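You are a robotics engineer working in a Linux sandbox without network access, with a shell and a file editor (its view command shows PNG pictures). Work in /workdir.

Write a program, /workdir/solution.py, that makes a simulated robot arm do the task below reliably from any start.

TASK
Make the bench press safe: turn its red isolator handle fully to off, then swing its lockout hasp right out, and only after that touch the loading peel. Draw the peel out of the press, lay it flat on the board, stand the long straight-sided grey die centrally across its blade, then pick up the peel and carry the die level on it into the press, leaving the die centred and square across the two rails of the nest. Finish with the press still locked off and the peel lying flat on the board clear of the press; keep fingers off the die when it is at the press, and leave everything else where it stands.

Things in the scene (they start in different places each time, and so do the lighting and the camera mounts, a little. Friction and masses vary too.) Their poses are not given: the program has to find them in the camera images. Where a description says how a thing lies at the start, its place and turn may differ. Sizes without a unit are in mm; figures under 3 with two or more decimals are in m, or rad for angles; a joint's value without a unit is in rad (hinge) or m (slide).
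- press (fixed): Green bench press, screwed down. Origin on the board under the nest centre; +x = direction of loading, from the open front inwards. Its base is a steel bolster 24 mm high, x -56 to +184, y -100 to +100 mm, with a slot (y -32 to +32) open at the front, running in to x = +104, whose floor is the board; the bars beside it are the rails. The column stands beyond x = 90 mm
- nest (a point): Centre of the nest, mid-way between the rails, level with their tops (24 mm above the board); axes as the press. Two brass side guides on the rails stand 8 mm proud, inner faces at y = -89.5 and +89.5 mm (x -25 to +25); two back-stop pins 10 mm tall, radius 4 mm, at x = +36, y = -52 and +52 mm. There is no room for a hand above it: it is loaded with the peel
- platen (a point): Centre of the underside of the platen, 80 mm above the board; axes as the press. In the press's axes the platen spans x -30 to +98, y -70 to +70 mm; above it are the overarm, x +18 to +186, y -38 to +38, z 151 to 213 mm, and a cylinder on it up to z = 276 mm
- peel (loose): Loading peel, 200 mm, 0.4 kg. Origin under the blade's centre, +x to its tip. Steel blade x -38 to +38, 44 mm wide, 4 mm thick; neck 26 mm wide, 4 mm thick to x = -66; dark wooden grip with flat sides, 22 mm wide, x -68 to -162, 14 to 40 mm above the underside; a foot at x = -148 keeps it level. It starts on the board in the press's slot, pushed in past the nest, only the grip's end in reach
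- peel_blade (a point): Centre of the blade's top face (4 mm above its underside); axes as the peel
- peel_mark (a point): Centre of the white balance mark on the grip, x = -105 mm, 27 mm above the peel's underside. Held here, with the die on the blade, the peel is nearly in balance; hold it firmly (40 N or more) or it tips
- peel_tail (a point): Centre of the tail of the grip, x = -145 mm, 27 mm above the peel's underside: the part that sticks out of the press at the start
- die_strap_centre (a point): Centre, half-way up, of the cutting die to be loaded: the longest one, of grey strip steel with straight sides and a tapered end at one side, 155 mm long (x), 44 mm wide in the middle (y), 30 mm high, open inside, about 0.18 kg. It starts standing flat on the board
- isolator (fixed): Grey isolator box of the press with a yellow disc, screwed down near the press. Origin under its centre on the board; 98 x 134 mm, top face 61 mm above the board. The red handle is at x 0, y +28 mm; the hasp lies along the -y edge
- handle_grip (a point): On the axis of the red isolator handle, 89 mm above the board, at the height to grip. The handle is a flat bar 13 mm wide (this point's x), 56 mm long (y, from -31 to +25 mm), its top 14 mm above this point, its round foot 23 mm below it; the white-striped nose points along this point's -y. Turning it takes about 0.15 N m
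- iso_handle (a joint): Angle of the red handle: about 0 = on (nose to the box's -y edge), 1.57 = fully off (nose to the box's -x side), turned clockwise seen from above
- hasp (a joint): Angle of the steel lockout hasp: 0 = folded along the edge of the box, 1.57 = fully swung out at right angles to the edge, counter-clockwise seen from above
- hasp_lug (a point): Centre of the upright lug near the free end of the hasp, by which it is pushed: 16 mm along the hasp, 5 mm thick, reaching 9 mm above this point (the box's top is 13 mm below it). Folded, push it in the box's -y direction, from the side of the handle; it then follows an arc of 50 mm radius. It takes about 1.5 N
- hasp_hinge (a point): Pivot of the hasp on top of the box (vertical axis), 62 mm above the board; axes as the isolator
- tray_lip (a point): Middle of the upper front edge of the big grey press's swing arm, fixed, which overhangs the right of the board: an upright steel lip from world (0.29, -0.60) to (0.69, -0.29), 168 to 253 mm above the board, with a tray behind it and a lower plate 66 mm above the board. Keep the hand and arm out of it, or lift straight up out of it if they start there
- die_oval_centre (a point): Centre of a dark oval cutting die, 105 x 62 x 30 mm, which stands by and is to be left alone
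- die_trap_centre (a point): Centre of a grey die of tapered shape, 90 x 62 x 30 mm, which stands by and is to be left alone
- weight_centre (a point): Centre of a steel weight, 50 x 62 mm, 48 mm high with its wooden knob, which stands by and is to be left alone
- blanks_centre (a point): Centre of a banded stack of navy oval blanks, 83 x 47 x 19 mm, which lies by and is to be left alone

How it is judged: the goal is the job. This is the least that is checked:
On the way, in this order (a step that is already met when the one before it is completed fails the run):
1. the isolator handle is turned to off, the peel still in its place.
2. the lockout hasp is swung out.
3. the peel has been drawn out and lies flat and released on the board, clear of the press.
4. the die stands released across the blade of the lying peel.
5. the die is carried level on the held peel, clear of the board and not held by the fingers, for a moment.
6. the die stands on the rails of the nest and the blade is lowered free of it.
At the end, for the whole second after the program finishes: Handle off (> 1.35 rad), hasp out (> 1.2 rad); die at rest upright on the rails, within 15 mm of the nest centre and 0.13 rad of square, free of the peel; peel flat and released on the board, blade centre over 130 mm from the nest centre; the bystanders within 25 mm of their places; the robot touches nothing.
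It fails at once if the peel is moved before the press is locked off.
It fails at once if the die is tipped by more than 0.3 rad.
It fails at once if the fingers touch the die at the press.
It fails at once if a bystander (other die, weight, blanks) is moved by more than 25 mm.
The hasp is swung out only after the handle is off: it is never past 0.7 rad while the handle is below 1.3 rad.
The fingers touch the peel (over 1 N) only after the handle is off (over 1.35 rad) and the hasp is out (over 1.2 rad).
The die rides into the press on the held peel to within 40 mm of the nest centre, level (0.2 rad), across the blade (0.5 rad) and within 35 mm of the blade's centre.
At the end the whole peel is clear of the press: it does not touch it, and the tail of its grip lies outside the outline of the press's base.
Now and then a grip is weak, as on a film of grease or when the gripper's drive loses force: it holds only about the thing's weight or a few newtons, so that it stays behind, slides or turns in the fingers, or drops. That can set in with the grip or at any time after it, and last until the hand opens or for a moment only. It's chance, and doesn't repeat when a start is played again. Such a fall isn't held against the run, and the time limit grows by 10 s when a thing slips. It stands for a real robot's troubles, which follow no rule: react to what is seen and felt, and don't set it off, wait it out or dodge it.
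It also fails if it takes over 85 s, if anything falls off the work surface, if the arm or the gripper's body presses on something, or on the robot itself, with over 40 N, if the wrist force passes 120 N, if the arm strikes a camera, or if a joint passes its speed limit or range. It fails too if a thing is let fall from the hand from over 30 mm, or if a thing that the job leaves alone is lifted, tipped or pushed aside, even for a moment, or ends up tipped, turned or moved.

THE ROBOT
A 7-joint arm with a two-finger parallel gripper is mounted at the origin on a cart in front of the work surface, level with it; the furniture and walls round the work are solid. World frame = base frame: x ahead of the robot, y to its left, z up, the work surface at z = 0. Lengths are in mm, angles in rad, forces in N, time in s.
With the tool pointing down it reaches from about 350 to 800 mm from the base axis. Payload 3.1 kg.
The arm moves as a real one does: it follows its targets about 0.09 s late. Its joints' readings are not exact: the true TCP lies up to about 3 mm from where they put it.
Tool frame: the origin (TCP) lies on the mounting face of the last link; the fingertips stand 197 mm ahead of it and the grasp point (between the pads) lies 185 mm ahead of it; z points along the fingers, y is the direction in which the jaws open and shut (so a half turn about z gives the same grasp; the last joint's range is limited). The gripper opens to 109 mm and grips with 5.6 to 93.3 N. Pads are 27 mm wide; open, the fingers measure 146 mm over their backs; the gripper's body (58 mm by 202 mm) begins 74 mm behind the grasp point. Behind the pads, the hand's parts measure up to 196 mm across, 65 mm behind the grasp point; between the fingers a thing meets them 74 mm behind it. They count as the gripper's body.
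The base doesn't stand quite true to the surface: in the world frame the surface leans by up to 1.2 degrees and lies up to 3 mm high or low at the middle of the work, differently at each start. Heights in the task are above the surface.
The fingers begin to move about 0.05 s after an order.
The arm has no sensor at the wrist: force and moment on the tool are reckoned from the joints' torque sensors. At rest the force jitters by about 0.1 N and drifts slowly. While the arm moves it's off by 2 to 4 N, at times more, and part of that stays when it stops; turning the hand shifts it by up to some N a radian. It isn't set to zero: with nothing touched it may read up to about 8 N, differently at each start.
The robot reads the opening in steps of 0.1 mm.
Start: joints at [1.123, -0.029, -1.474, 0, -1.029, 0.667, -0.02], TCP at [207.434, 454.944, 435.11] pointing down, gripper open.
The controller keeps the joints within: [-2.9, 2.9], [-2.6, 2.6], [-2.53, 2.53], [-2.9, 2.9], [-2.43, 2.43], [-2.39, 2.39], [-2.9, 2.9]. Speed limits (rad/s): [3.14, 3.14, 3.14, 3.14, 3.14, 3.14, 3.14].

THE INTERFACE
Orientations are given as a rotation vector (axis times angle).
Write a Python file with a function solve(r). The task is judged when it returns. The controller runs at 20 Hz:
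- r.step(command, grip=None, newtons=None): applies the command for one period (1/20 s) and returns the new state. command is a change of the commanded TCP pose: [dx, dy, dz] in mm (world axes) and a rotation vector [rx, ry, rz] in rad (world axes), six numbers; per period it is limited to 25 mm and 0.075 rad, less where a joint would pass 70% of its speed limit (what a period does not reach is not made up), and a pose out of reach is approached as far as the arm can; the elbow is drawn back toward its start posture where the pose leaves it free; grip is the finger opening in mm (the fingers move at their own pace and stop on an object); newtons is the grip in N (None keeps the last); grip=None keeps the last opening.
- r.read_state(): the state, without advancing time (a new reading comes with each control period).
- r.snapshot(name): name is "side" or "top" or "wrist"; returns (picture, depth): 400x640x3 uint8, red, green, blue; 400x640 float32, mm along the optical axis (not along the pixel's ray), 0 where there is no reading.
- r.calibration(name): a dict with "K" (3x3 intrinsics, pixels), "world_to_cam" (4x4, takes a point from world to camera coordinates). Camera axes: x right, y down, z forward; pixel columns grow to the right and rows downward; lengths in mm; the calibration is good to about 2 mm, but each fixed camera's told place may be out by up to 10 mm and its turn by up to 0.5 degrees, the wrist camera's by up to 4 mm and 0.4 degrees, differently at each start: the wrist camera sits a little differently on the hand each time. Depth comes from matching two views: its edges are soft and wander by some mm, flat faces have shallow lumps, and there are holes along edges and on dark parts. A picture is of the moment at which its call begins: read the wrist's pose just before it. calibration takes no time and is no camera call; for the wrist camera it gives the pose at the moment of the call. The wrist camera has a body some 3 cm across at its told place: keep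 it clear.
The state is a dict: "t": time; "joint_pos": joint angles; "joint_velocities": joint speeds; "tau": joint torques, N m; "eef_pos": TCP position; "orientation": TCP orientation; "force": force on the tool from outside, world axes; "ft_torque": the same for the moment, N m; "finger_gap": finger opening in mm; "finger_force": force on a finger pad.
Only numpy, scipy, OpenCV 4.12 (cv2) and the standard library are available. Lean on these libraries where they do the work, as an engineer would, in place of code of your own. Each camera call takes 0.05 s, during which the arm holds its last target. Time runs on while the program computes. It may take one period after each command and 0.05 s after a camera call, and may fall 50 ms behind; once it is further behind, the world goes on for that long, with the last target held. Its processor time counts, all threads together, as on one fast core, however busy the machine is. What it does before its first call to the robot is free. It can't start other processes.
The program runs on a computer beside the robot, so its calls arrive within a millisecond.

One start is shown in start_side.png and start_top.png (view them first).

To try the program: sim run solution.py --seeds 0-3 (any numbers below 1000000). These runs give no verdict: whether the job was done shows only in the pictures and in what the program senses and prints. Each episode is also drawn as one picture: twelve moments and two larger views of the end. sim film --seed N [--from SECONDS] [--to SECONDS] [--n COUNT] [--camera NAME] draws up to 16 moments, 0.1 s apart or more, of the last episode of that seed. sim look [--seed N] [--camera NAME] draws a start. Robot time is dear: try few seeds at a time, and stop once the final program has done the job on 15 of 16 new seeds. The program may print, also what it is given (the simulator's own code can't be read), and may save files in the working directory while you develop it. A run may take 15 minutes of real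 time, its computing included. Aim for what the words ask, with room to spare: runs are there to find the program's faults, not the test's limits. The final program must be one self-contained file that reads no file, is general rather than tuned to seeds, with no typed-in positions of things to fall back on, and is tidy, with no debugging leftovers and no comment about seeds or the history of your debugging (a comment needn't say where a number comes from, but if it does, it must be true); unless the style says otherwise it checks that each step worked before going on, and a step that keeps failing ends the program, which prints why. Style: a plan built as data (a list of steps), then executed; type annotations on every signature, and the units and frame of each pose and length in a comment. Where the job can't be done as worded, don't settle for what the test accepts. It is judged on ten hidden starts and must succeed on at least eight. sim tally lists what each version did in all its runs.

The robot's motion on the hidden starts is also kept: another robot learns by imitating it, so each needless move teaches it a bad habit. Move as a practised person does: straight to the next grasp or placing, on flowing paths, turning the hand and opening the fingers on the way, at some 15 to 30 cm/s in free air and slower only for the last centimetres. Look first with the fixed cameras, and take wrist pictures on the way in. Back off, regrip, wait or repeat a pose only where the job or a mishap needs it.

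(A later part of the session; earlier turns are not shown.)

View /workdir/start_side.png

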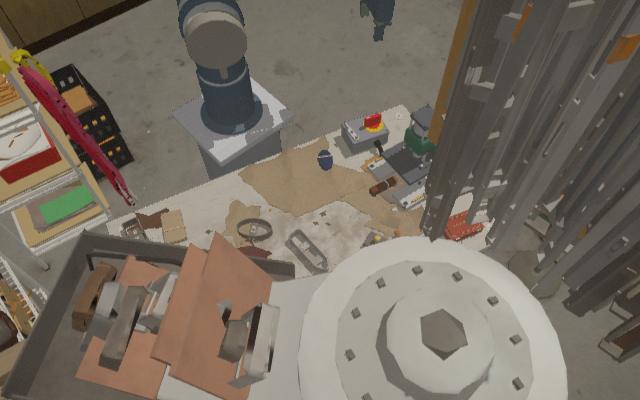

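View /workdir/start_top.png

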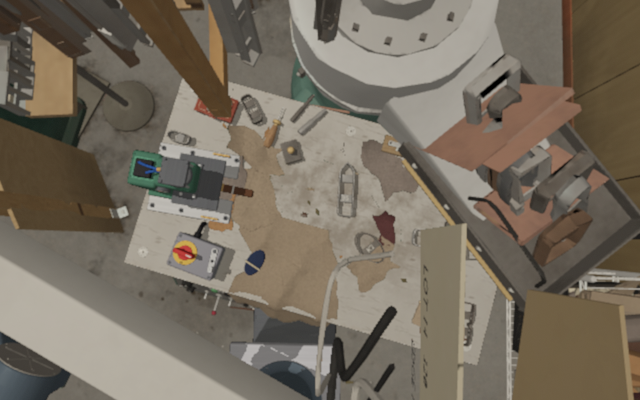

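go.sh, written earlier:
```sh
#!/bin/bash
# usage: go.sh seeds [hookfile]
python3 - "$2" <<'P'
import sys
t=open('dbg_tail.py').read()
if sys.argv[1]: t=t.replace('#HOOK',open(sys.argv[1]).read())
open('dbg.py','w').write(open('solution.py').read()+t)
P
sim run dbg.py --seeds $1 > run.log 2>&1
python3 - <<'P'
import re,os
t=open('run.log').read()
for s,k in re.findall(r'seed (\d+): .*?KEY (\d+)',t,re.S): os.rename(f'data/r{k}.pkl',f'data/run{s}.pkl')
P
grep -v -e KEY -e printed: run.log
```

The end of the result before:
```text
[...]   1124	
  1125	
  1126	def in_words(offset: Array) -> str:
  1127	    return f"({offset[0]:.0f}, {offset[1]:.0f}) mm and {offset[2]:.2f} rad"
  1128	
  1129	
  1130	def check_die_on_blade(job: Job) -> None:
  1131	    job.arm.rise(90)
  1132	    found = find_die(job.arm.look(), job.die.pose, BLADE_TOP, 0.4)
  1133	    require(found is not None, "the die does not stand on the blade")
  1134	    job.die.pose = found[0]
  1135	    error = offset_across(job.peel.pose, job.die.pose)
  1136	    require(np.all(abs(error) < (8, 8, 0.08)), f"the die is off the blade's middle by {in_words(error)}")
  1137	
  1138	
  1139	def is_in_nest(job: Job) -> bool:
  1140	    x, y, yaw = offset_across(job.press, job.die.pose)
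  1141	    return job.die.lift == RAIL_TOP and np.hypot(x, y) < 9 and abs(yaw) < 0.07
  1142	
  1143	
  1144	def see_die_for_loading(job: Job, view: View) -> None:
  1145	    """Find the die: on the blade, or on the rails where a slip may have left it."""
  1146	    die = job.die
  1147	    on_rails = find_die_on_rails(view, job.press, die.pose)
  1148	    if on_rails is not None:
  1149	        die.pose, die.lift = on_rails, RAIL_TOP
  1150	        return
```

```bash
cd /workdir && cat -n solution.py | sed -n '274,324p;836,860p'
```

```bash
cd /workdir && cat -n solution.py | sed -n '1139,1400p'; cat go.sh mkhook.py; sim tally | tail -40
```

```text
   274	        """Board points where a top face ends in a drop to below `low`, not where it is hidden."""
   275	        whole = cv2.morphologyEx(face.astype(np.uint8), cv2.MORPH_CLOSE, np.ones((5, 5), np.uint8))
   276	        return self.xyz[face & grown(whole == 0, 1) & grown(self.height < low, 3)][:, :2]
   277	
   278	    def plan_view(self, image: Array, grid: Grid, height: float) -> Array:
   279	        """An image of this view, resampled on a level grid."""
   280	        points = np.dstack([grid.points(), np.full(grid.shape, height)])
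   281	        pixels = transform(np.linalg.inv(self.camera), points) @ self.intrinsics.T
   282	        return cv2.remap(image.astype(np.float32), (pixels[..., :2] / pixels[..., 2:])
   283	                         .astype(np.float32), None, cv2.INTER_LINEAR)
   284	
   285	    def detail(self, image: Array, fine: float, coarse: float) -> Array:
   286	        """An image band-passed between two sizes (mm), using only the pixels near the board."""
   287	        low = (self.height > -30) & (self.height < 55)
   288	        weights, values = low.astype(np.float32), np.where(low, image, 0).astype(np.float32)
   289	        pixel = np.median(self.depth[::8, ::8][low[::8, ::8]]) / self.intrinsics[0, 0]  # mm
   290	
   291	        def blur(layer: Array, size: float) -> Array:
   292	            return cv2.GaussianBlur(layer, (0, 0), size / pixel)
   293	
   294	        sharp, soft = (blur(values, s) / (blur(weights, s) + 1e-3) for s in (fine, coarse))
   295	        return (sharp - soft) * (blur(weights, 4.4) > 0.85)
   296	
   297	    def brightness(self) -> Array:
   298	        return np.log(cv2.cvtColor(self.rgb, cv2.COLOR_RGB2GRAY).astype(np.float32) + 10)
   299	
   300	    def thin_walls(self, grid: Grid) -> Array:
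   301	        """Plan view of the evidence, in depth and in colour, for thin upright walls."""
   302	        grey = self.brightness()
   303	        lines = 30 * np.minimum(abs(grey - cv2.medianBlur(grey, 5)), 0.15)
   304	        ridges = np.clip(self.detail(self.height, 2.4, 7.3), -3, 3)
   305	        return self.plan_view(ridges + self.detail(lines, 2.0, 7.3), grid, 19.0)
   306	
   307	    def colours(self) -> Array:
   308	        """The red, green and blue layers."""
   309	        return np.moveaxis(self.rgb, 2, 0).astype(np.float32)
   310	
   311	
   312	class DieFilter:
   313	    """Matched filters for a thin-walled die in a plan view, one for each of its yaws."""
   314	
   315	    def __init__(self, outline: Array, webs: Sequence[float], yaws: Array) -> None:
   316	        self.outline, self.yaws, self.kernels = outline, yaws, []
   317	        grid = Grid((0, 0), [outline.max() + 18] * 2)
   318	        for yaw in yaws:
   319	            points = into_frame((0, 0, yaw), grid.points().reshape(-1, 2))
   320	            image = np.clip(1.25 - outline_distance(outline, points) / CELL, 0, 1)
   321	            for x in webs:
   322	                image = np.maximum(image, 0.43 * (abs(points - (x, 0)) < (11, 21)).all(1))
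   323	            image = image.reshape(grid.shape).astype(np.float32)
   324	            kernel = cv2.GaussianBlur(image, (0, 0), 1.0) - cv2.GaussianBlur(image, (0, 0), 2.8)
   836	    """Line up while the fingertips are still above a thing's `top`, then go down to `height`."""
   837	    arm.go(pose, min(top + FINGERTIP + 12, arm.goal()[1]), NEAR)
   838	    arm.go(pose, height, NEAR)
   839	
   840	
   841	# ---- Locking off ----
   842	
   843	def see_isolator(job: Job, view: View) -> None:
   844	    job.isolator = find_top_face(view, BOX_FACE, BOX_TOP, job.isolator, "isolator")
   845	
   846	
   847	def handle_grip(job: Job, angle: float) -> Array:
   848	    """The hand's pose on the handle when that stands at `angle`."""
   849	    return compose(job.isolator, (*HANDLE_AXIS, np.pi / 2 - angle))
   850	
   851	
   852	def turn_handle(job: Job) -> None:
   853	    arm, rough = job.arm, handle_grip(job, job.handle)
   854	    arm.open(44)
   855	    view = come_over(arm, rough, HANDLE_TOP + 77, resurvey=True)
   856	    see_isolator(job, view)
   857	    shift = (handle_grip(job, job.handle) - rough)[:2]  # mm: the top camera is out by this much
   858	    for place in (job.press, job.peel.pose, job.die.pose, job.grid.corner):
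   859	        place[:2] += shift
   860	    job.handle = handle_angle(view, job.isolator)
```

```text
  1139	def is_in_nest(job: Job) -> bool:
  1140	    x, y, yaw = offset_across(job.press, job.die.pose)
  1141	    return job.die.lift == RAIL_TOP and np.hypot(x, y) < 9 and abs(yaw) < 0.07
  1142	
  1143	
  1144	def see_die_for_loading(job: Job, view: View) -> None:
  1145	    """Find the die: on the blade, or on the rails where a slip may have left it."""
  1146	    die = job.die
  1147	    on_rails = find_die_on_rails(view, job.press, die.pose)
  1148	    if on_rails is not None:
  1149	        die.pose, die.lift = on_rails, RAIL_TOP
  1150	        return
  1151	    found = (find_die(view, die.pose, BLADE_TOP, 0.6)
  1152	             or find_die(view, job.peel.pose, BLADE_TOP, 0.45, fallen=True))
  1153	    require(found is not None, "the wrist camera does not show the die")
  1154	    die.pose, error = found[0], abs(offset_across(job.peel.pose, found[0]))
  1155	    die.lift = BLADE_TOP if error[0] < 60 and error[1] < 35 else 0.0
  1156	    at_press = job.depth(job.peel.pose) > BLADE_CLEAR + 12
  1157	    require(np.all(error < (14, 10, 0.12)), "the die has shifted on the blade", DRAW if at_press else STAND)
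  1158	
  1159	
  1160	def peel_in_nest(job: Job) -> Array:
  1161	    """The peel's pose that centres and squares the riding die, as far as the slot lets the blade."""
  1162	    peel_on_die = compose(job.die.hold, inverse(job.peel.hold))
  1163	    x, y, yaw = compose((0, 0, -np.sign(wrap(peel_on_die[2])) * np.pi / 2), peel_on_die)
  1164	    return compose(job.press, (x, np.clip(y, -5, 5), np.clip(wrap(yaw), -0.07, 0.07)))
  1165	
  1166	
  1167	def check_die_rides(job: Job, view: View) -> None:
  1168	    """See, on the move, that the die is still where and as high as the held peel should have it."""
  1169	    hand, height = job.arm.now()
  1170	    expected, underside = job.die.pose_for(hand), height - PEEL_GRASP + BLADE_TOP
  1171	    found = find_die(view, expected, underside, 0.4)
  1172	    require(found is not None and abs(found[1] - underside) < 4.5
  1173	            and np.hypot(*(found[0] - expected)[:2]) < 7, "the peel or the die slipped on the way in")
  1174	    job.die.hold = relative(found[0], hand)
  1175	
  1176	
  1177	def carry_to_rails(job: Job) -> None:
  1178	    """Lift the peel and line it up with the slot, watching the die until it is at the rails."""
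  1179	    arm, start, nest = job.arm, job.peel.pose, peel_in_nest(job)
  1180	    depth = relative(nest, start)[0]
  1181	    mouth = compose(nest, (max(depth, BLADE_OUT - 6), 0, 0))
  1182	    over = is_blocked(job, start, mouth)
  1183	    lift = PEEL_OVER if over else PEEL_CARRY
  1184	    job.refuge = (job.peel.hand_for(start), PEEL_GRASP) if over else None
  1185	    arm.least_grip = PEEL_NEWTONS / 2
  1186	    job.move_peel(start, lift, 1.3 * GENTLE)
  1187	    job.move_peel(mouth, lift, NEAR)
  1188	    job.move_peel(compose(nest, (max(depth, BLADE_AT_RAILS), 0, 0)), lift, NEAR)
  1189	    check_die_rides(job, arm.look(after=0.5))
  1190	    check_die_rides(job, arm.look())
  1191	    arm.least_grip, job.refuge = 0.0, None  # from here on, putting it down would tip the die
  1192	
  1193	
  1194	def lift_off_rails(job: Job) -> None:
  1195	    """Slide the blade under the die on the rails, and lift it."""
  1196	    under = job.in_press(job.depth(job.die.pose))
  1197	    job.arm.rise(PEEL_GRASP + PEEL_SKIM, GENTLE)
  1198	    job.move_peel(under, PEEL_SKIM, GENTLE)
  1199	    job.move_peel(under, PEEL_CARRY, GENTLE)
  1200	    job.arm.run()
  1201	    job.die.hold = relative(job.die.pose, job.peel.hand_for(under))
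  1202	
  1203	
  1204	def load_die(job: Job) -> None:
  1205	    see_die_for_loading(job, look_at_peel(job, deepest=-178))  # from there it sees under the platen
  1206	    if is_in_nest(job):
  1207	        return
  1208	    take_peel(job)
  1209	    job.arm.force_limit = 20
  1210	    if job.die.lift == RAIL_TOP:
  1211	        lift_off_rails(job)
  1212	    else:
  1213	        carry_to_rails(job)
  1214	    nest = peel_in_nest(job)
  1215	    job.move_peel(nest, PEEL_CARRY, NEAR)
  1216	    job.move_peel(nest, PEEL_SKIM, GENTLE)
  1217	    job.arm.run()
  1218	    job.die = Loose(job.die.pose_for(job.peel.hand_for(nest)), RAIL_TOP)
  1219	
  1220	
  1221	def check_die_in_nest(job: Job) -> None:
  1222	    if job.peel.hold is not None:  # start the peel on its way out, to see in under the platen
  1223	        job.move_peel(job.in_press(BLADE_PAST_DIE / 2), PEEL_SKIM, NEAR)
  1224	        job.move_peel(job.in_press(BLADE_PAST_DIE - 4), PEEL_SKIM, 1.2 * GENTLE)
  1225	        found = find_die_on_rails(job.arm.look(), job.press, job.die.pose)
  1226	        require(found is not None, "the die is not to be seen on the rails")
  1227	        job.die.pose = found
  1228	    error = offset_across(job.press, job.die.pose)
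  1229	    require(is_in_nest(job), f"the die is off the nest's middle by {in_words(error)}")
  1230	
  1231	
  1232	# ---- The plan ----
  1233	
  1234	def recover(job: Job) -> None:
  1235	    """After a mishap: stop, put down whatever is still in the hand, and lift clear."""
  1236	    arm = job.arm
  1237	    carrying = 0 < arm.least_gap <= arm.state["finger_gap"]
  1238	    if carrying:
  1239	        arm.stop_rising()
  1240	    arm.queue.clear()
  1241	    arm.least_gap, arm.least_grip, arm.force_limit = 0.0, 0.0, 70.0
  1242	    hand, height = arm.goal()
  1243	    if carrying and job.refuge is not None:
  1244	        arm.go(job.refuge[0], height, NEAR)
  1245	        arm.touch_down(*job.refuge, GENTLE)
  1246	    elif carrying and job.peel.hold is not None:
  1247	        arm.touch_down(hand, PEEL_GRASP, GENTLE)
  1248	    if arm.opening == 0:
  1249	        job.let_go(max(arm.width, arm.state["finger_gap"]) + 15)
  1250	    arm.rise(min(max(100, height + 45), HANDLE_TOP + 32))
  1251	    arm.run()
  1252	
  1253	
  1254	@dataclass(frozen=True)
  1255	class Step:
  1256	    name: str
  1257	    act: Callable[[Job], None]
  1258	    check: Callable[[Job], None]  # raises Mishap unless the step has worked
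  1259	
  1260	
  1261	PLAN = [
  1262	    Step("turn the isolator off", turn_handle, check_handle),
  1263	    Step("swing the hasp out", swing_hasp, check_hasp),
  1264	    Step(DRAW, draw_peel, check_peel_clear),
  1265	    Step(STAND, stand_die, check_die_on_blade),
  1266	    Step("carry the die into the nest", load_die, check_die_in_nest),
  1267	    Step("lay the peel clear of the press", park_peel, check_peel_clear),
  1268	]
  1269	
  1270	
  1271	def execute(plan: Sequence[Step], job: Job) -> None:
  1272	    """Do the steps in order; after a mishap try again, until one step has failed TRIES times."""
  1273	    names, failures, index = [step.name for step in plan], [0] * len(plan), 0
  1274	    while index < len(plan):
  1275	        step = plan[index]
  1276	        try:
  1277	            job.arm.force_limit = 25
  1278	            step.act(job)
  1279	            step.check(job)
  1280	            index += 1
  1281	        except Mishap as mishap:
  1282	            print(f"{job.arm.state['t']:.1f} s, {step.name}: {mishap}")
  1283	            recover(job)
  1284	            failures[index] += 1
  1285	            require(failures[index] < TRIES and mishap.resume != GIVE_UP, f"could not {step.name}: {mishap}")
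  1286	            index = names.index(mishap.resume or step.name)
  1287	
  1288	
  1289	def solve(r: Any) -> None:
  1290	    arm = Arm(r)
  1291	    try:
  1292	        execute(PLAN, survey(arm))
  1293	        print(f"Done after {arm.state['t']:.1f} s.")
  1294	    except Mishap as mishap:
  1295	        print(f"Stopped: {mishap}")
  1296	    arm.queue.clear()
  1297	    arm.least_gap, arm.least_grip, arm.force_limit = 0.0, 0.0, np.inf
  1298	    arm.settle()
#!/bin/bash
# usage: go.sh seeds [hookfile]
python3 - "$2" <<'P'
import sys
t=open('dbg_tail.py').read()
if sys.argv[1]: t=t.replace('#HOOK',open(sys.argv[1]).read())
open('dbg.py','w').write(open('solution.py').read()+t)
P
sim run dbg.py --seeds $1 > run.log 2>&1
python3 - <<'P'
import re,os
t=open('run.log').read()
for s,k in re.findall(r'seed (\d+): .*?KEY (\d+)',t,re.S): os.rename(f'data/r{k}.pkl',f'data/run{s}.pkl')
P
grep -v -e KEY -e printed: run.log
import sys,pickle
# faults: seed -> list of (phase, trigger expression, mode, seconds)
def make(table,extra=''):
    keys={round(float(pickle.load(open(f'data/start{k}.pkl','rb'))['top'][2]['world_to_cam'][0,3]),2):v for k,v in table.items()}
    open('hook.py','w').write(f'_TABLE={keys!r}\n'+'''
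_F={}
def _HOOK(rec,g,n):
    if 'l' not in _F or _F.get('rec') is not rec:
        _F.update(rec=rec,l=list(_TABLE[round(float(rec.r.calibration('top')['world_to_cam'][0,3]),2)]),on=None,t0=None)
    if not _J: return g,n
    job=_J[0];arm=job.arm;t=arm.state['t']
    if _F['l'] and _F['l'][0][0]=='pinch': _F['l'].pop(0);DIE_GRIPS[1]=DieGrip((-20.8,20.8),DIE_WALL,DIE_GRIPS[1].opening,DIE_GRIPS[1].height,-50)
    if g!=0: _F['on']=None;_F['t0']=None
    elif _F['t0'] is None and arm.least_gap>0: _F['t0']=t
    if _F['l'] and _F['t0'] and not _F['on'] and _PH[0][0]==_F['l'][0][0]:
        hand,z=arm.now();held=t-_F['t0']
        x=job.depth(job.peel.pose_for(hand)) if job.peel.hold is not None else None
        if eval(_F['l'][0][1]): f=_F['l'].pop(0);_F['on']=(f[2],t+f[3],arm.state['finger_gap']);_EV.append(f'{t:.2f} ##### fault {f}')
    rec.fake=None
    if _F['on'] and t<_F['on'][1]:
        m=_F['on'][0]
        if m!='drive': rec.fake=n
        if m=='drop': return _F['on'][2]+2.5,n
        if m=='wide': return _F['on'][2]+45,n
        return g,5.6
    return g,n
_st=_Rec.step
def _step(s,c,g=None,n=None):
    st=_st(s,c,g,n)
    if getattr(s,'fake',None): st=dict(st,finger_force=s.fake)
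    return st
_Rec.step=_step
_rs=_Rec.read_state
_Rec.read_state=lambda s: dict(_rs(s),finger_force=s.fake) if getattr(s,'fake',None) else _rs(s)
''')
version 1, cap.py: 6 runs, on seeds 0-5; peak wrist force 1 N, highest fall 0 mm, largest shift of a thing to be left alone 0 mm
version 2, ex1.py: 1 runs, on seeds 2; peak wrist force 1 N, highest fall 0 mm, largest shift of a thing to be left alone 0 mm
version 3, cap.py: 18 runs, on seeds 6-23; peak wrist force 1 N, highest fall 0 mm, largest shift of a thing to be left alone 0 mm
version 4, dbg.py: 1 runs, on seeds 2; peak wrist force 10 N, highest fall 0 mm, largest shift of a thing to be left alone 0 mm
version 5, dbg.py: 1 runs, on seeds 2; peak wrist force 14 N, highest fall 0 mm, largest shift of a thing to be left alone 0 mm
version 6, dbg.py: 4 runs, on seeds 0,6,16,22; peak wrist force 19 N, highest fall 0 mm, largest shift of a thing to be left alone 0 mm
version 7, ex2.py: 1 runs, on seeds 16; peak wrist force 2 N, highest fall 0 mm, largest shift of a thing to be left alone 0 mm
version 8, ex2.py: 1 runs, on seeds 16; peak wrist force 12 N, highest fall 0 mm, largest shift of a thing to be left alone 0 mm
version 9, dbg.py: 4 runs, on seeds 2,6,18,22; peak wrist force 86 N, highest fall 20 mm, largest shift of a thing to be left alone 0 mm
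version 10, dbg.py: 4 runs, on seeds 0,2,18,21; peak wrist force 51 N, highest fall 32 mm, largest shift of a thing to be left alone 1 mm
version 11, dbg.py: 4 runs, on seeds 2,5,10,18; peak wrist force 21 N, highest fall 18 mm, largest shift of a thing to be left alone 0 mm
The program as it stands hasn't run.
```

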